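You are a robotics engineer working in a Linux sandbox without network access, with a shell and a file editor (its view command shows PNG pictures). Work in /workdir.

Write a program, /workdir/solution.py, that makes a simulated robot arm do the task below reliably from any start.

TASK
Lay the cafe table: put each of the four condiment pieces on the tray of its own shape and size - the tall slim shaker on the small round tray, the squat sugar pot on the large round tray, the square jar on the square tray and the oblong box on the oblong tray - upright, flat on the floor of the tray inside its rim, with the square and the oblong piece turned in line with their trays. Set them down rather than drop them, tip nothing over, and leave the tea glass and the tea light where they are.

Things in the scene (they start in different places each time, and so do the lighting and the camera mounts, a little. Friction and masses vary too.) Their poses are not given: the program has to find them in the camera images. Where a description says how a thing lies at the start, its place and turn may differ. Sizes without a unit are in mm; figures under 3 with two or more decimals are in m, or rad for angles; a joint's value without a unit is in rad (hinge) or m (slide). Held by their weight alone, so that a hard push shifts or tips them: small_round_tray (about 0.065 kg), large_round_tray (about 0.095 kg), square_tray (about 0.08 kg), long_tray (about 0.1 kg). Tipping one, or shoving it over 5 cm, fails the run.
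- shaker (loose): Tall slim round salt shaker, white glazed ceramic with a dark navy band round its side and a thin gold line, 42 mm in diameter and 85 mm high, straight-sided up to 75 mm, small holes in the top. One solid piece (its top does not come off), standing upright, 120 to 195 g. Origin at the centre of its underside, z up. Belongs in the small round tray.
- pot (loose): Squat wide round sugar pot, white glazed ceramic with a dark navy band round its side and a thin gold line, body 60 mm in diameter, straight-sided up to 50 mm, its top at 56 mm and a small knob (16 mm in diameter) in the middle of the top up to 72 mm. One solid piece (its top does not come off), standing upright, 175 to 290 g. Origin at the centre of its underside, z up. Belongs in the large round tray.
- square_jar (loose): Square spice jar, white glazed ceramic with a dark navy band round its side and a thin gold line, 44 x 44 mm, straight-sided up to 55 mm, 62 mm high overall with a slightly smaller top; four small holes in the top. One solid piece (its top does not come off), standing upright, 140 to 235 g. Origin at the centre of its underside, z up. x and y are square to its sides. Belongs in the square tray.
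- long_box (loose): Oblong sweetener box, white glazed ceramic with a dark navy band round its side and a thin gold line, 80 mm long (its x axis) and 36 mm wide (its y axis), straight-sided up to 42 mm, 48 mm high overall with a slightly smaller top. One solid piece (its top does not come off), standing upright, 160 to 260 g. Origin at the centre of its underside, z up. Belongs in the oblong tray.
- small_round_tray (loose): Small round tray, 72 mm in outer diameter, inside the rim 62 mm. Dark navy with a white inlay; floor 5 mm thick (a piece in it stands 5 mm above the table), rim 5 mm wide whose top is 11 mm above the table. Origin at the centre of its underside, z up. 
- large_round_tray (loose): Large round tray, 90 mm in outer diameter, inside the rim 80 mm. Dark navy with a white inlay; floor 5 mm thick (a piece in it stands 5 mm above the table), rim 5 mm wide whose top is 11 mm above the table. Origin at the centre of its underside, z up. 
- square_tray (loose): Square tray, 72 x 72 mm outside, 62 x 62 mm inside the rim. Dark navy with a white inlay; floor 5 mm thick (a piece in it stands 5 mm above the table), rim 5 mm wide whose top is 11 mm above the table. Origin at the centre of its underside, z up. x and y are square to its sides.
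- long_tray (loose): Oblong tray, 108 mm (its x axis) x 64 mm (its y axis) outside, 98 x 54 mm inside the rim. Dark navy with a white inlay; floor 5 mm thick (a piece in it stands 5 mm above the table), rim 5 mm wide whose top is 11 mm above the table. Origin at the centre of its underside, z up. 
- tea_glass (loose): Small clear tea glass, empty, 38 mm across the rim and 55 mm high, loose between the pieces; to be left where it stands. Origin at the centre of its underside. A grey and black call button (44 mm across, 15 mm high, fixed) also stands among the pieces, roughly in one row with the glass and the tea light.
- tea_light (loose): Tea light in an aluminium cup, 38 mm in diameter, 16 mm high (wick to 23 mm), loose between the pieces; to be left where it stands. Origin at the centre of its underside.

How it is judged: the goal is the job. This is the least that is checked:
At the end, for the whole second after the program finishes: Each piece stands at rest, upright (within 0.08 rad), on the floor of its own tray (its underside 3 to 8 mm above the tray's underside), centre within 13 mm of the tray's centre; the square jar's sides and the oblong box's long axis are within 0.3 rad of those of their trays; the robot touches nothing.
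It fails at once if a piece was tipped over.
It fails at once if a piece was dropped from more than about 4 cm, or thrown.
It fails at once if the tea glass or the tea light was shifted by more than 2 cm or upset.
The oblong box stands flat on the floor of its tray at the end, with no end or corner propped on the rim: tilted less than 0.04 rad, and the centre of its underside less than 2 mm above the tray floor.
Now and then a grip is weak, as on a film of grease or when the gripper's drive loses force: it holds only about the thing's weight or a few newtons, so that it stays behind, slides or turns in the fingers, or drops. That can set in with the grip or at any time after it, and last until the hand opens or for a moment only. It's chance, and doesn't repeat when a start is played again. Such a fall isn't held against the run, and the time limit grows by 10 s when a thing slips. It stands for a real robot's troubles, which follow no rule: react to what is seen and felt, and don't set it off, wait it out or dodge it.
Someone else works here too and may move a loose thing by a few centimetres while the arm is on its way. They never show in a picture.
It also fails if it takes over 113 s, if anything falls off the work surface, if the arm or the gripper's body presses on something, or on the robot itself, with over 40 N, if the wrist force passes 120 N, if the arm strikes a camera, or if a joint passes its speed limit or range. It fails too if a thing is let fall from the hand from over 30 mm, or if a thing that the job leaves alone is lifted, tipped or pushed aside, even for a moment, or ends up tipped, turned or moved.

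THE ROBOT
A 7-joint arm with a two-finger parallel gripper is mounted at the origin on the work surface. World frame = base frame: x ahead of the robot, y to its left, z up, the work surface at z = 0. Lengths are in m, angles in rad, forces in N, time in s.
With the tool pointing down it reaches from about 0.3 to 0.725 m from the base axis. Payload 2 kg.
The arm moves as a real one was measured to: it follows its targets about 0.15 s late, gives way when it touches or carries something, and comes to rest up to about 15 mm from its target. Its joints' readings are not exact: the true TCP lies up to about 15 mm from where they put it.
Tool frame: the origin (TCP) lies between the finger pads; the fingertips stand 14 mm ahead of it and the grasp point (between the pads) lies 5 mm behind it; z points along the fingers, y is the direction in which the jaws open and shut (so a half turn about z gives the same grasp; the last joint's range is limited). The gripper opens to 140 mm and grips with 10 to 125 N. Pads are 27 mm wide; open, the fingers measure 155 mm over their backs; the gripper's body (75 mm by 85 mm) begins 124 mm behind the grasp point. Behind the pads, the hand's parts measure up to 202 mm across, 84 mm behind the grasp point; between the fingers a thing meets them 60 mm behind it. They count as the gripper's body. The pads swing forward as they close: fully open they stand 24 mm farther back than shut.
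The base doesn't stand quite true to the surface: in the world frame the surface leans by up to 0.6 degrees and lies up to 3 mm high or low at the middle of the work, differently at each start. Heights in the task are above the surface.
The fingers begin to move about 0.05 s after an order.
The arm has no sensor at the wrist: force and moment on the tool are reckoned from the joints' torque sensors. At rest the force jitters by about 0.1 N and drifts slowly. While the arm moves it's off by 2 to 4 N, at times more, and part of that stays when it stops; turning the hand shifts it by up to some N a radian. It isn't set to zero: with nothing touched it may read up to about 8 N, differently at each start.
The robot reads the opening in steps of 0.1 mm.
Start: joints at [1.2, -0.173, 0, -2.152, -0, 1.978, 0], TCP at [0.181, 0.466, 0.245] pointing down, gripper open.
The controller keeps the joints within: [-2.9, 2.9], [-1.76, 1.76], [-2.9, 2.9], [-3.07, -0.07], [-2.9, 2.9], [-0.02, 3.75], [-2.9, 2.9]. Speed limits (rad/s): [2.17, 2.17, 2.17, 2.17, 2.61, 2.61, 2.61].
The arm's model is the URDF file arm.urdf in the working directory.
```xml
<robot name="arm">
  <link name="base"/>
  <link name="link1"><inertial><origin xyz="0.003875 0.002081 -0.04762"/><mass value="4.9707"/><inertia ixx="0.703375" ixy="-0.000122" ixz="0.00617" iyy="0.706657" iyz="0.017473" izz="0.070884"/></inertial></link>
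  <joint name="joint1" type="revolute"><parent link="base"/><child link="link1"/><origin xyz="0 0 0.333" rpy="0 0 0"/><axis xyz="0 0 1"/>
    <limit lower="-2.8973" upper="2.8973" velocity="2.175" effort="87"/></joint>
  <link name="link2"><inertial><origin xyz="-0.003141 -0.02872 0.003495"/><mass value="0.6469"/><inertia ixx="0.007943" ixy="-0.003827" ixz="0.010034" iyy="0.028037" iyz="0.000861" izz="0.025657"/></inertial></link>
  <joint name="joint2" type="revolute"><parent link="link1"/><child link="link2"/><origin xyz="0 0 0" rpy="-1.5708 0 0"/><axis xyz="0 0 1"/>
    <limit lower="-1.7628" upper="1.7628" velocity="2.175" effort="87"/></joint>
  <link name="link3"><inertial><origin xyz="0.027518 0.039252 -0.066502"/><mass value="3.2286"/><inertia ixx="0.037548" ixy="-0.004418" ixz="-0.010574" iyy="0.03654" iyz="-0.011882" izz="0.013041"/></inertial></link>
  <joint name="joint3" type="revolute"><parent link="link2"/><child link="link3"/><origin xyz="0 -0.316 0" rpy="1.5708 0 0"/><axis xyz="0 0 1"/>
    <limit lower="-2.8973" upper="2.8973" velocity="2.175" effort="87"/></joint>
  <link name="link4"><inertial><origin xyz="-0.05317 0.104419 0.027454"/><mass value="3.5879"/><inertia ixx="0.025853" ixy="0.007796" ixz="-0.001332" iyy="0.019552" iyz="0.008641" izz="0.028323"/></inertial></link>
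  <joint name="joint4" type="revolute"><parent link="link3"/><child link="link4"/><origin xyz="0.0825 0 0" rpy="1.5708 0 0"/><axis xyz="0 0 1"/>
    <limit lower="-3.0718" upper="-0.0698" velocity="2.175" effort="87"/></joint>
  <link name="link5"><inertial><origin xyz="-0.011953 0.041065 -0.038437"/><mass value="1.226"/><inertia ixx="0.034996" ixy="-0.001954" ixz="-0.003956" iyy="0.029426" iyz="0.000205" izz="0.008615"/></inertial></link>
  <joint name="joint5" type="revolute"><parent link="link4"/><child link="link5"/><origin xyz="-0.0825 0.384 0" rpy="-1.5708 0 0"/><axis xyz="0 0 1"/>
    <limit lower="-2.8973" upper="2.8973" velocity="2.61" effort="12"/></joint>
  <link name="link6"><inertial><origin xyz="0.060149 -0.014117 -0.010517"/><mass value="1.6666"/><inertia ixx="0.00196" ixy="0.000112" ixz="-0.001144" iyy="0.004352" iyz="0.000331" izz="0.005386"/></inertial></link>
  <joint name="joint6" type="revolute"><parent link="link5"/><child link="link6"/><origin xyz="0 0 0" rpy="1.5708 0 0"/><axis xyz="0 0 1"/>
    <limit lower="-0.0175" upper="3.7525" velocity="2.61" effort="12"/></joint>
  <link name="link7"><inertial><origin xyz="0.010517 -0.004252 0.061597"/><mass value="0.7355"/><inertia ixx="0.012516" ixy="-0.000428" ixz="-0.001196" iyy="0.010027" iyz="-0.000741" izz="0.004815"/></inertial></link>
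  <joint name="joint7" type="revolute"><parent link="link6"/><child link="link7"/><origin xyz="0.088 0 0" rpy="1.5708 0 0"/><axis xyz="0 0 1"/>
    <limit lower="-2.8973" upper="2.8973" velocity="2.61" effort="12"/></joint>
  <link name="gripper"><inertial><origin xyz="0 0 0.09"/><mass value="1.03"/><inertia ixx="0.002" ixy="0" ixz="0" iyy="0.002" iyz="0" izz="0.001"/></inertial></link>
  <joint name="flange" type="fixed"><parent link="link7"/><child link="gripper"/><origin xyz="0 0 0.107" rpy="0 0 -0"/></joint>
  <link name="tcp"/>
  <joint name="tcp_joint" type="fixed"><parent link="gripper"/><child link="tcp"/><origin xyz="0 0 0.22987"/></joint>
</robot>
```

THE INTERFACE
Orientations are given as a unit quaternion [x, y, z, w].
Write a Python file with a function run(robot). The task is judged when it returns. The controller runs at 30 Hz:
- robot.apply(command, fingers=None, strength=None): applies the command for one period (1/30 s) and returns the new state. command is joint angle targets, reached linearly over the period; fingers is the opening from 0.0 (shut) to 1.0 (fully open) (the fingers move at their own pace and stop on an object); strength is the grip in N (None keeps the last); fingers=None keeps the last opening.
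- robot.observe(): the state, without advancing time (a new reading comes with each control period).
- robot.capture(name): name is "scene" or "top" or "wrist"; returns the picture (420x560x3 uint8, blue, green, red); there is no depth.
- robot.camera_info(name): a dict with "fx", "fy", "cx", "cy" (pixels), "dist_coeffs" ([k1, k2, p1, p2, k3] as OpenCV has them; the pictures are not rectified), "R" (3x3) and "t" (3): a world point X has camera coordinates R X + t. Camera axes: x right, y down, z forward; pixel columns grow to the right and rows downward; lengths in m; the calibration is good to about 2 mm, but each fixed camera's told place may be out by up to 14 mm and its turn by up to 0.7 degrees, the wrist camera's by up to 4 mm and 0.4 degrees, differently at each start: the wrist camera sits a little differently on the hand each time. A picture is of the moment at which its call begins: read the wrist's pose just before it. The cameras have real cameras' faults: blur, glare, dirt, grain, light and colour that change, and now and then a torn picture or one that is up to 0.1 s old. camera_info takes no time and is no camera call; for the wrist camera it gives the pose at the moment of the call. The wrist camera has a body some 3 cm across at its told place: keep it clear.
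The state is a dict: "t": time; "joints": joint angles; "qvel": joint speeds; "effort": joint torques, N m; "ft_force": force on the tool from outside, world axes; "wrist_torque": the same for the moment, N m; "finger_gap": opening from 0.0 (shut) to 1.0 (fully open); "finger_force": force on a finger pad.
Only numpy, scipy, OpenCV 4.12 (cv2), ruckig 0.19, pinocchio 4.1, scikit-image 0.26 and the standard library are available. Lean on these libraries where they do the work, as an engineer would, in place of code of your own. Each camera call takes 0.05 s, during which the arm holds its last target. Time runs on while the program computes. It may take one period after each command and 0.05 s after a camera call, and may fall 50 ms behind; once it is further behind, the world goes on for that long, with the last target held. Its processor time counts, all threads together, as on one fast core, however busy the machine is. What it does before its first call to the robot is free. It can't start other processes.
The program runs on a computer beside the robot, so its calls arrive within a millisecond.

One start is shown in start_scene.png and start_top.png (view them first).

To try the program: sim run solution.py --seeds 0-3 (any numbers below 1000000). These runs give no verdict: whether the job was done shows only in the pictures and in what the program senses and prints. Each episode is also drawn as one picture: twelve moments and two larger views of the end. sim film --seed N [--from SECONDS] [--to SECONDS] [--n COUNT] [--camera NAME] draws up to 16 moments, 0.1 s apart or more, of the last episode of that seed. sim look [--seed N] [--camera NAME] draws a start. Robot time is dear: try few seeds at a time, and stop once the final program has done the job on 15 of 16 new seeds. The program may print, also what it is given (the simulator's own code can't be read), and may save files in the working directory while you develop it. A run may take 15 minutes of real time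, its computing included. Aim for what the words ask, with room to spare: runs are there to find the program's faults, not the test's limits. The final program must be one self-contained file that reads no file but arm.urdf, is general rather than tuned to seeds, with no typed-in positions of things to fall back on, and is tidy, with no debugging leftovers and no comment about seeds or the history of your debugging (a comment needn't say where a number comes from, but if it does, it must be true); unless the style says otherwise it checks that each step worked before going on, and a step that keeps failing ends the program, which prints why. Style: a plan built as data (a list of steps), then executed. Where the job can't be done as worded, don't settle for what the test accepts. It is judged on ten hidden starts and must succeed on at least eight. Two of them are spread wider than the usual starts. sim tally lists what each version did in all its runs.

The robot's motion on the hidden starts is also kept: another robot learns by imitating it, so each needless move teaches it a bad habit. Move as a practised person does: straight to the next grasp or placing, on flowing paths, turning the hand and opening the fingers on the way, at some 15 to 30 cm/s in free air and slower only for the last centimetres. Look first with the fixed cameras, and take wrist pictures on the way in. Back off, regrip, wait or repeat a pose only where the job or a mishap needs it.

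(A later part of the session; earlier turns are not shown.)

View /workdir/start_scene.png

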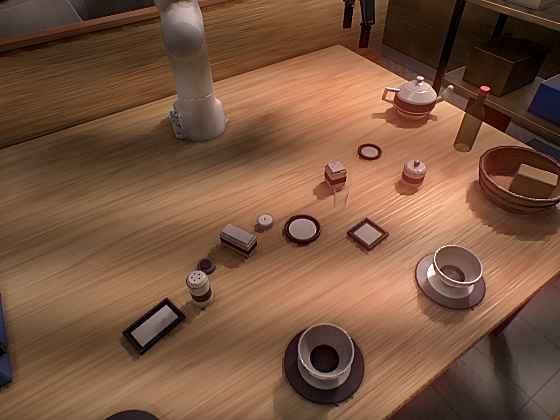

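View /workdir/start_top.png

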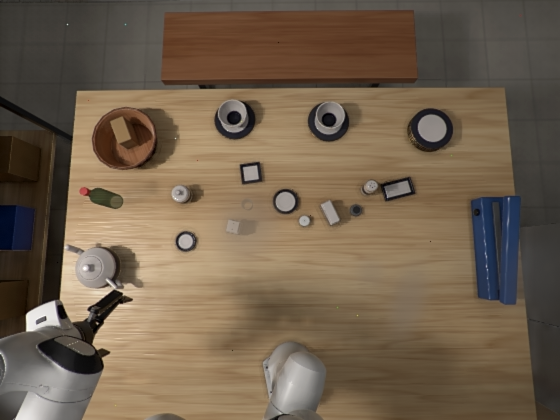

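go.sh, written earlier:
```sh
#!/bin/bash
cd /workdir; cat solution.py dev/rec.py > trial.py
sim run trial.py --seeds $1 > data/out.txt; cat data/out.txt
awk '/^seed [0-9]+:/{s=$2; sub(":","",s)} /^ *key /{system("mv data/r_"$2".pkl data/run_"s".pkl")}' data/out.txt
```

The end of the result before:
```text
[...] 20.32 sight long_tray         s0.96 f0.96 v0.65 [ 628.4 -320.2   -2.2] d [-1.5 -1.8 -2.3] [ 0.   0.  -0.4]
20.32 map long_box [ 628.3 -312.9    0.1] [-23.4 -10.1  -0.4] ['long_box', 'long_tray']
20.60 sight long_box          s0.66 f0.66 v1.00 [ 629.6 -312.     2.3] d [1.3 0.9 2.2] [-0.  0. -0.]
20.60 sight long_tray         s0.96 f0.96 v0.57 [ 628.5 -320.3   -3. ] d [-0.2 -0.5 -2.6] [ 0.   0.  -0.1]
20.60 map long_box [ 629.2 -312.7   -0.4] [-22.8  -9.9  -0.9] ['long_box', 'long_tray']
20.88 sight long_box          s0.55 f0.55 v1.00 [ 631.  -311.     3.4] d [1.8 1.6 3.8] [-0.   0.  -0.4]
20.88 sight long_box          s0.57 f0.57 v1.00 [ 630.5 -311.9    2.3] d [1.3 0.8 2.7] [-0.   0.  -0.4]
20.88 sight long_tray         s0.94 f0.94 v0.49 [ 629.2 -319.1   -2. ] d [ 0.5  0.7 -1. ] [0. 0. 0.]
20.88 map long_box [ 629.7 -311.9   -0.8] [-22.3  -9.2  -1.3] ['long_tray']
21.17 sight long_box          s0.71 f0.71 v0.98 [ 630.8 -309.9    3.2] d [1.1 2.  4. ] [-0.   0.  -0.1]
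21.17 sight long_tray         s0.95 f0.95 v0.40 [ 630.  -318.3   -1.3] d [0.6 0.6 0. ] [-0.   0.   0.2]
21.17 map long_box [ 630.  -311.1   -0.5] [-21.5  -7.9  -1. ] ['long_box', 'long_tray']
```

```bash
cd /workdir && cat > dev/t_wide.py <<'E'
import sys,pickle,glob; sys.path.insert(0,'.')
from solution import *
np.set_printoptions(precision=1,suppress=True,linewidth=200)
n=0
for f in sorted(glob.glob('data/run_*.pkl'),key=lambda f:int(f[9:-4])):
    seed=int(f[9:-4])
    if seed<8: continue
    log,pics,D=pickle.load(open(f,'rb'))
    W=[p for p in pics if p[0]=='wrist']
    T=np.array([l[2]['t'] for l in log]);FF=np.array([l[2]['finger_force'] for l in log])
    for d in D:
        if d[0]!='held': continue
        k,t,name,sc,P,fs,vis,E,pr=d
        p=min(W,key=lambda p:abs(p[1]['t']-t))
        if abs(p[1]['t']-t)>.02: continue
        n+=1
        v=View(p[3],p[2]); v.extrinsic=pin.SE3(E); pr=pin.SE3(pr); shape=SHAPES[name]
        spread = [8 * MM, 3 * MM, 8 * MM, 0.005, 0.04, 0.02 if shape.period else 1e-4]
        fit=locate(shape,[pr],v,spread,4*MM)
        if fit.score>0.62: continue
        lid = upright(*pr.act(shape.side * UP))
        guesses = [upright(0, 0, slide) * lid * pin.exp6(np.r_[0, 0, 0, 0, turn, 0]) * lid.inverse() * pr
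                       for slide in np.array([0, -10, 10, 20, 32, 46]) * MM for turn in (0, -0.3, -0.15, 0.15, 0.3)]
        o = refine(shape, search(shape, guesses, [v], 7.5 * MM, 1.5 * MM)[1], [v], spread)
        dd=(o.pose.translation-pr.translation)*1000
        if norm(dd)>6 and o.score>fit.score+.03: print(seed,f'{t:.2f} {name:10} local {fit.score:.2f} wide {o.score:.2f}',dd,'minF %.0f'%FF[(T>t-.5)&(T<=t+.02)].min())
print(n)
E
python3 dev/t_wide.py
```

```text
11 26.99 long_box   local 0.58 wide 0.71 [9.  0.5 8.2] minF 45
11 27.56 long_box   local 0.52 wide 0.64 [15.7  1.2 12.3] minF 45
11 28.69 long_box   local 0.57 wide 0.60 [16.1  1.2 12.3] minF 45
Traceback (most recent call last):
  File "/workdir/dev/t_wide.py", line 8, in <module>
    log,pics,D=pickle.load(open(f,'rb'))
               ~~~~~~~~~~~^^^^^^^^^^^^^^
_pickle.UnpicklingError: pickle data was truncated
```

```bash
cd /workdir && python3 - <<'E'
s=open('dev/t_wide.py').read()
s=s.replace("    log,pics,D=pickle.load(open(f,'rb'))\n","    try: log,pics,D=pickle.load(open(f,'rb'))\n    except Exception: continue\n")
open('dev/t_wide.py','w').write(s)
E
python3 dev/t_wide.py
```

```text
11 26.99 long_box   local 0.58 wide 0.71 [9.  0.5 8.2] minF 45
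11 27.56 long_box   local 0.52 wide 0.64 [15.7  1.2 12.3] minF 45
11 28.69 long_box   local 0.57 wide 0.60 [16.1  1.2 12.3] minF 45
16 7.22 long_box   local 0.54 wide 0.68 [ 0.   5.2 30. ] minF 45
16 7.50 long_box   local 0.59 wide 0.67 [ 0.9  5.4 31.6] minF 45
16 8.07 long_box   local 0.55 wide 0.67 [ 0.1  5.2 30. ] minF 45
16 13.18 pot        local 0.57 wide 0.63 [18.5  2.5 13.6] minF 45
18 25.70 long_box   local 0.62 wide 0.69 [14.8  0.6 10.6] minF 44
19 5.30 long_box   local 0.60 wide 0.71 [ 1.8  5.4 34.3] minF 45
309 16.84 long_box   local 0.48 wide 0.64 [ 5.4  6.3 26.4] minF 45
309 17.12 long_box   local 0.56 wide 0.65 [-0.1  7.   4.8] minF 45
309 22.02 long_box   local 0.45 wide 0.66 [ 3.4  5.8 28.7] minF 0
309 22.50 long_box   local 0.55 wide 0.62 [-12.6   0.2  22.1] minF 45
309 22.78 long_box   local 0.49 wide 0.59 [ 5.   0.9 26.9] minF 45
309 23.07 long_box   local 0.43 wide 0.59 [ 5.6  0.9 27.1] minF 45
312 11.97 long_box   local 0.53 wide 0.59 [ -8.7  -3.9 -10.3] minF 45
312 12.25 long_box   local 0.50 wide 0.65 [ 1.9  4.6 33.1] minF 45
423
```

```bash
cd /workdir && cat > /tmp/e.py <<'E'
import sys,re; sys.path.insert(0,'/workdir/dev')
from ed import Ed
e=Ed()
e.rep("""            fit = other if other.score > fit.score + 0.12 else fit
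""","""            # A white piece over a white inlay has look-alikes. A true slide runs down the pads, not sideways,
            # and one that was not felt must be plain to see.
            sideways = np.abs(other.pose.act(load.pose.actInv(np.zeros(3)))[:2])
            convincing = other.score > max(fit.score + 0.12, 0.0 if load.felt_slack else 0.76)
            fit = other if convincing and np.all(sideways < [7 * MM, 3.5 * MM]) else fit
""")
e.rep("""            if above < -16 * MM or above < 25 * MM and push > (3.5 if above < 12 * MM else 7):
""","""            felt = above < 25 * MM and push > (3.5 if above < 12 * MM else 7)
            # In a slack grip the piece rides up the pads, and its landing is not felt.
            ridden_up = above < -16 * MM and arm.state["finger_force"] < GRIP_FORCE / 2
            tips_down = arm.pose.translation[2] - tip_ahead(arm.gap) < self.table.drift[2] + TRAY_FLOOR + 2 * MM
            if felt or ridden_up or tips_down:
""")
e.save()
E
python3 /tmp/e.py; awk 'length>120{print FNR": "length}' solution.py; dev/go.sh 309; python3 dev/an.py 309 held,check 14 20 | grep long
```

```text
seed 309: ran (27.52 s, 0.78 s of it while the program computed)
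  peaks (forces smoothed over 0.04 s; joint_speed as a share of its limit): {'wrist_N': 7.99, 'joint_speed': 0.51}
  printed:
    The table is laid after 25.6 s
    key 77613
seed 309 drawn, picture: /workdir/pics/film_88_309.png
1 run
14.80 held  long_box          s0.68 f0.68 v1.00 [ 0.3 -0.5 36. ] d [ 1.  -0.7  1.9] [ 0.  -0.1 -0.9] tilt 0.2
15.22 held  long_box          s0.63 f0.63 v1.00 [ 0.5 -0.1 36.7] d [0.2 0.4 0.7] [0.  0.1 0.2] tilt 0.1
15.50 held  long_box          s0.61 f0.61 v1.00 [ 0.6  0.1 36.9] d [0.3 0.6 0.9] [0.  0.  0.5] tilt 0.2
15.78 held  long_box          s0.62 f0.62 v1.00 [ 0.7  0.1 37.6] d [0.4 0.6 1.6] [0.  0.1 0.1] tilt 0.1
16.07 held  long_box          s0.65 f0.65 v1.00 [ 2.2  0.3 38.5] d [1.9 0.8 2.5] [0.  1.6 0.7] tilt -1.4
16.35 held  long_box          s0.66 f0.66 v1.00 [ 1.4  1.  37.3] d [1.1 1.4 1.3] [0.  0.8 0.8] tilt -0.6
16.63 held  long_box          s0.49 f0.49 v1.00 [ 0.9  0.4 36.8] d [0.6 0.9 0.8] [0.  0.4 0.4] tilt -0.3
16.92 held  long_box          s0.43 f0.43 v1.00 [ 0.4  0.3 36.2] d [0.1 0.7 0.2] [ 0.  -0.1  0.4] tilt 0.3
18.13 check long_box          s0.84 f0.84 v0.89 [ 627.6 -317.     3.8] d [-1.4 -0.  -0.4] [-0.   0.  -1.2]
```

```bash
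cd /workdir && sim run solution.py --seeds 400-403; sim run solution.py --seeds 404-407; sim tally | tail -1
```

```text
seed 400: ran (29.01 s, 1.72 s of it while the program computed)
  peaks (forces smoothed over 0.04 s; joint_speed as a share of its limit): {'wrist_N': 8.37, 'joint_speed': 0.58}
  printed:
    The table is laid after 27.4 s
seed 401: ran (29.48 s, 1.38 s of it while the program computed)
  peaks (forces smoothed over 0.04 s; joint_speed as a share of its limit): {'wrist_N': 7.2, 'joint_speed': 0.47}; upsets: ['shaker was moved 19 mm at 2.8 s']
  printed:
    The table is laid after 27.9 s
seed 402: ran (30.55 s, 1.37 s of it while the program computed)
  peaks (forces smoothed over 0.04 s; joint_speed as a share of its limit): {'wrist_N': 9.5, 'joint_speed': 0.45}; upsets: ['shaker was moved 20 mm at 9.9 s']
  printed:
    The table is laid after 29.1 s
seed 403: ran (30.68 s, 1.22 s of it while the program computed)
  peaks (forces smoothed over 0.04 s; joint_speed as a share of its limit): {'wrist_N': 8.77, 'joint_speed': 0.43}; upsets: ['shaker was moved 28 mm at 8.9 s']
  printed:
    The table is laid after 29.2 s
seed 400 drawn, picture: /workdir/pics/film_92_400.png
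seed 401 drawn, picture: /workdir/pics/film_92_401.png
seed 402 drawn, picture: /workdir/pics/film_92_402.png
seed 403 drawn, picture: /workdir/pics/film_92_403.png
4 run
seed 404: ran (27.07 s, 0.79 s of it while the program computed)
  peaks (forces smoothed over 0.04 s; joint_speed as a share of its limit): {'wrist_N': 9.0, 'joint_speed': 0.54}; upsets: ['shaker was moved 27 mm at 5.0 s']
  printed:
    The table is laid after 25.6 s
seed 405: ran (29.98 s, 1.13 s of it while the program computed)
  peaks (forces smoothed over 0.04 s; joint_speed as a share of its limit): {'wrist_N': 8.56, 'joint_speed': 0.53}
  printed:
    10.6 s, pick: the grip on the shaker is weak (10 N on the pads)
    The table is laid after 28.5 s
seed 406: ran (32.27 s, 1.38 s of it while the program computed)
  peaks (forces smoothed over 0.04 s; joint_speed as a share of its limit): {'wrist_N': 9.57, 'joint_speed': 0.42}
  printed:
    The table is laid after 30.8 s
seed 407: ran (28.69 s, 1.24 s of it while the program computed)
  peaks (forces smoothed over 0.04 s; joint_speed as a share of its limit): {'wrist_N': 7.81, 'joint_speed': 0.61}
  printed:
    16.7 s, pick: the grip on the pot is weak (6 N on the pads)
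    The table is laid after 27.0 s
seed 404 drawn, picture: /workdir/pics/film_96_404.png
seed 405 drawn, picture: /workdir/pics/film_96_405.png
seed 406 drawn, picture: /workdir/pics/film_96_406.png
seed 407 drawn, picture: /workdir/pics/film_96_407.png
4 run
version 18, solution.py as it stands: 8 runs, on seeds 400-407; peak wrist force 10 N, highest fall 11 mm, largest shift of a thing to be left alone 90 mm
```

View /workdir/pics/film_92_400.png

View /workdir/pics/film_92_401.png

View /workdir/pics/film_92_402.png

View /workdir/pics/film_92_403.png

View /workdir/pics/film_96_404.png

View /workdir/pics/film_96_405.png

View /workdir/pics/film_96_406.png

View /workdir/pics/film_96_407.png

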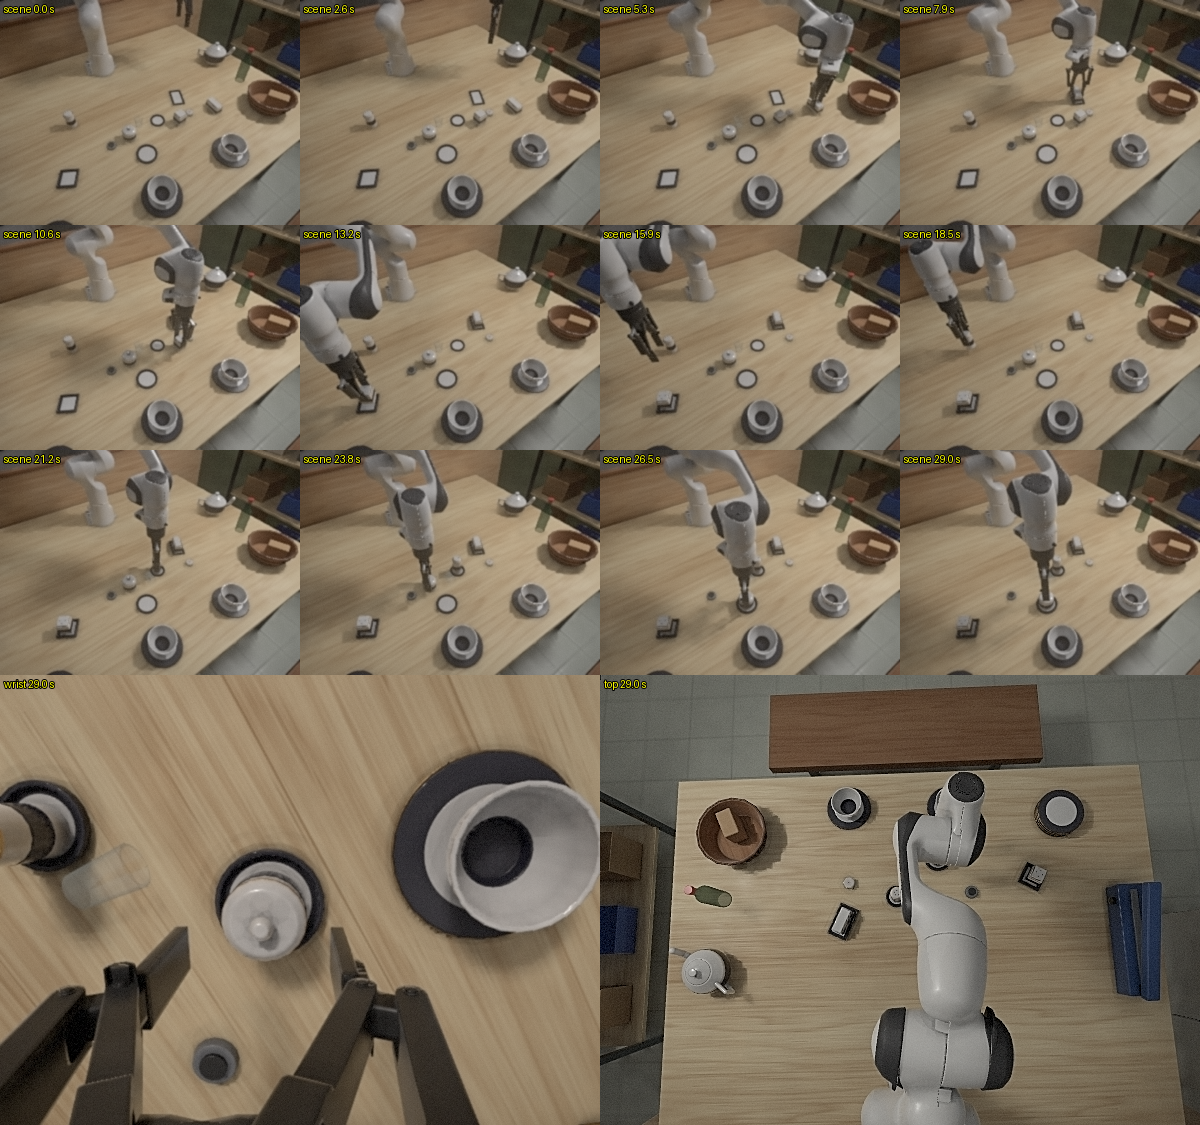

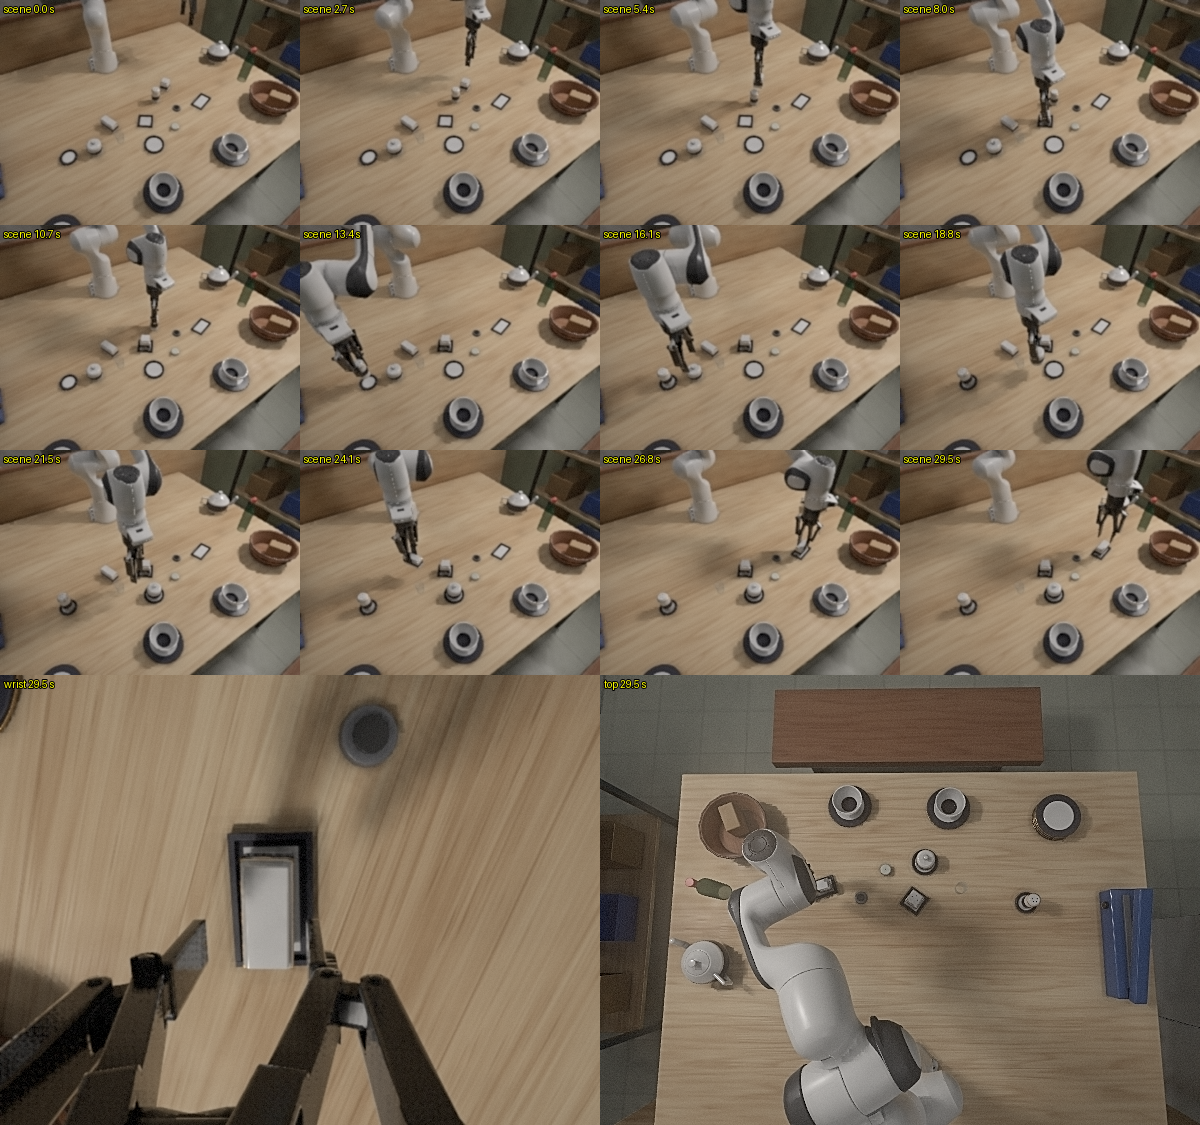

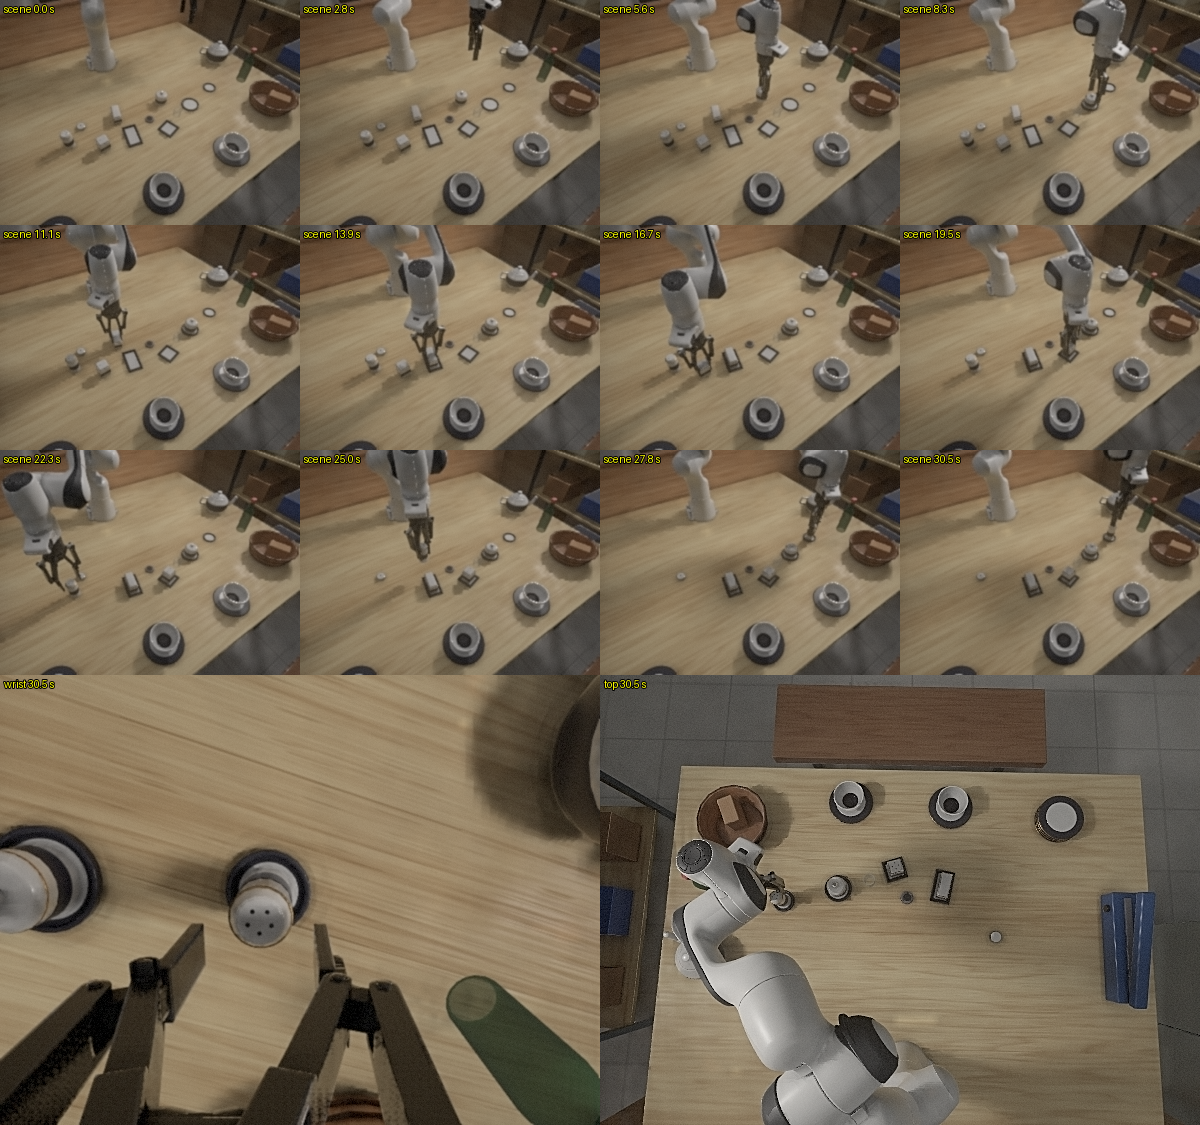

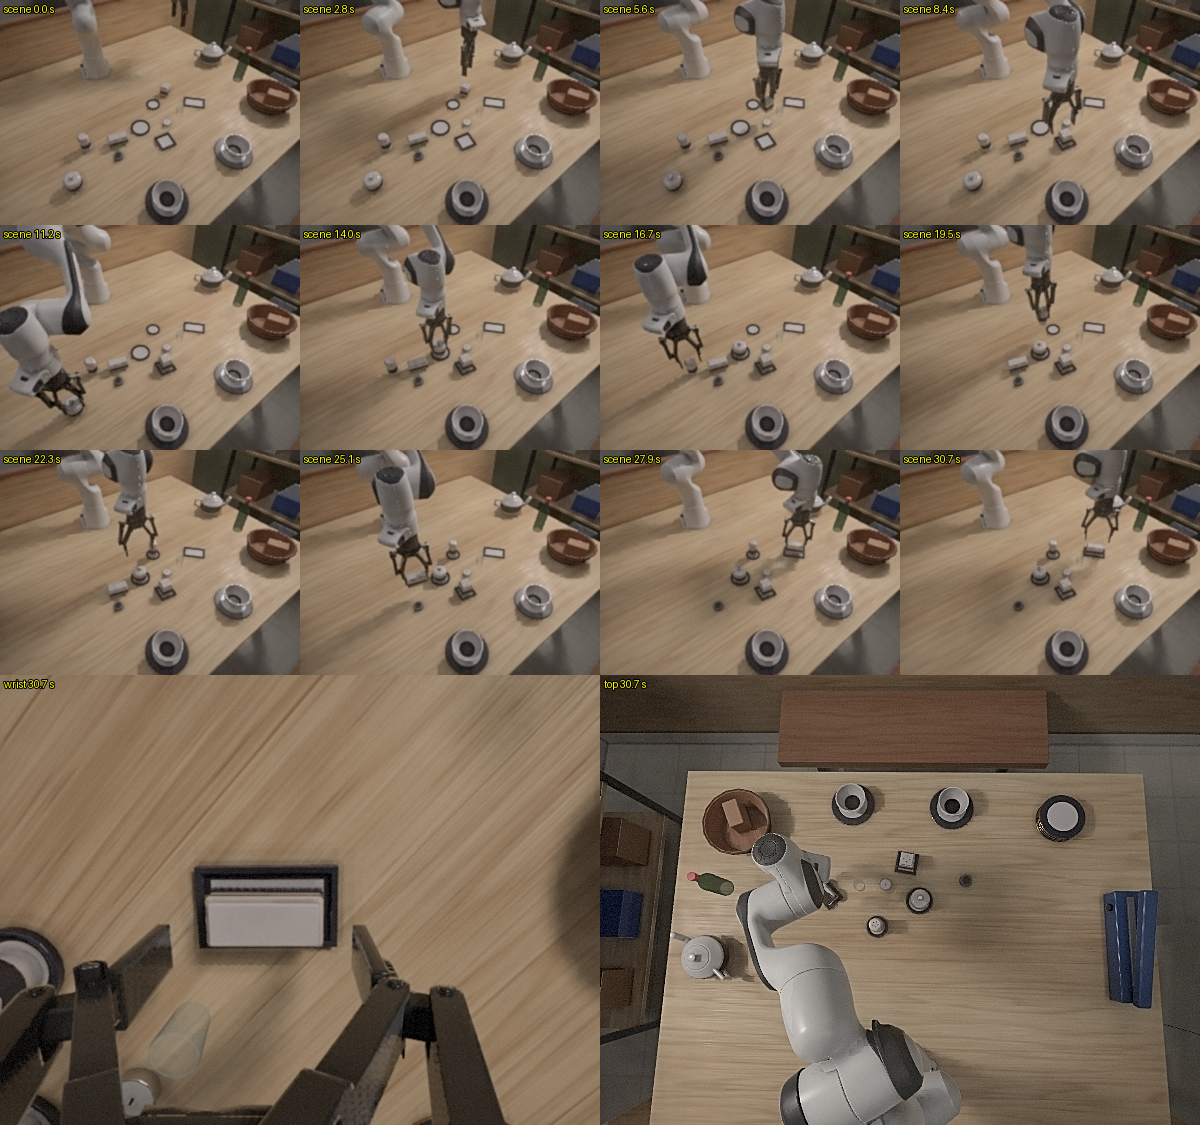

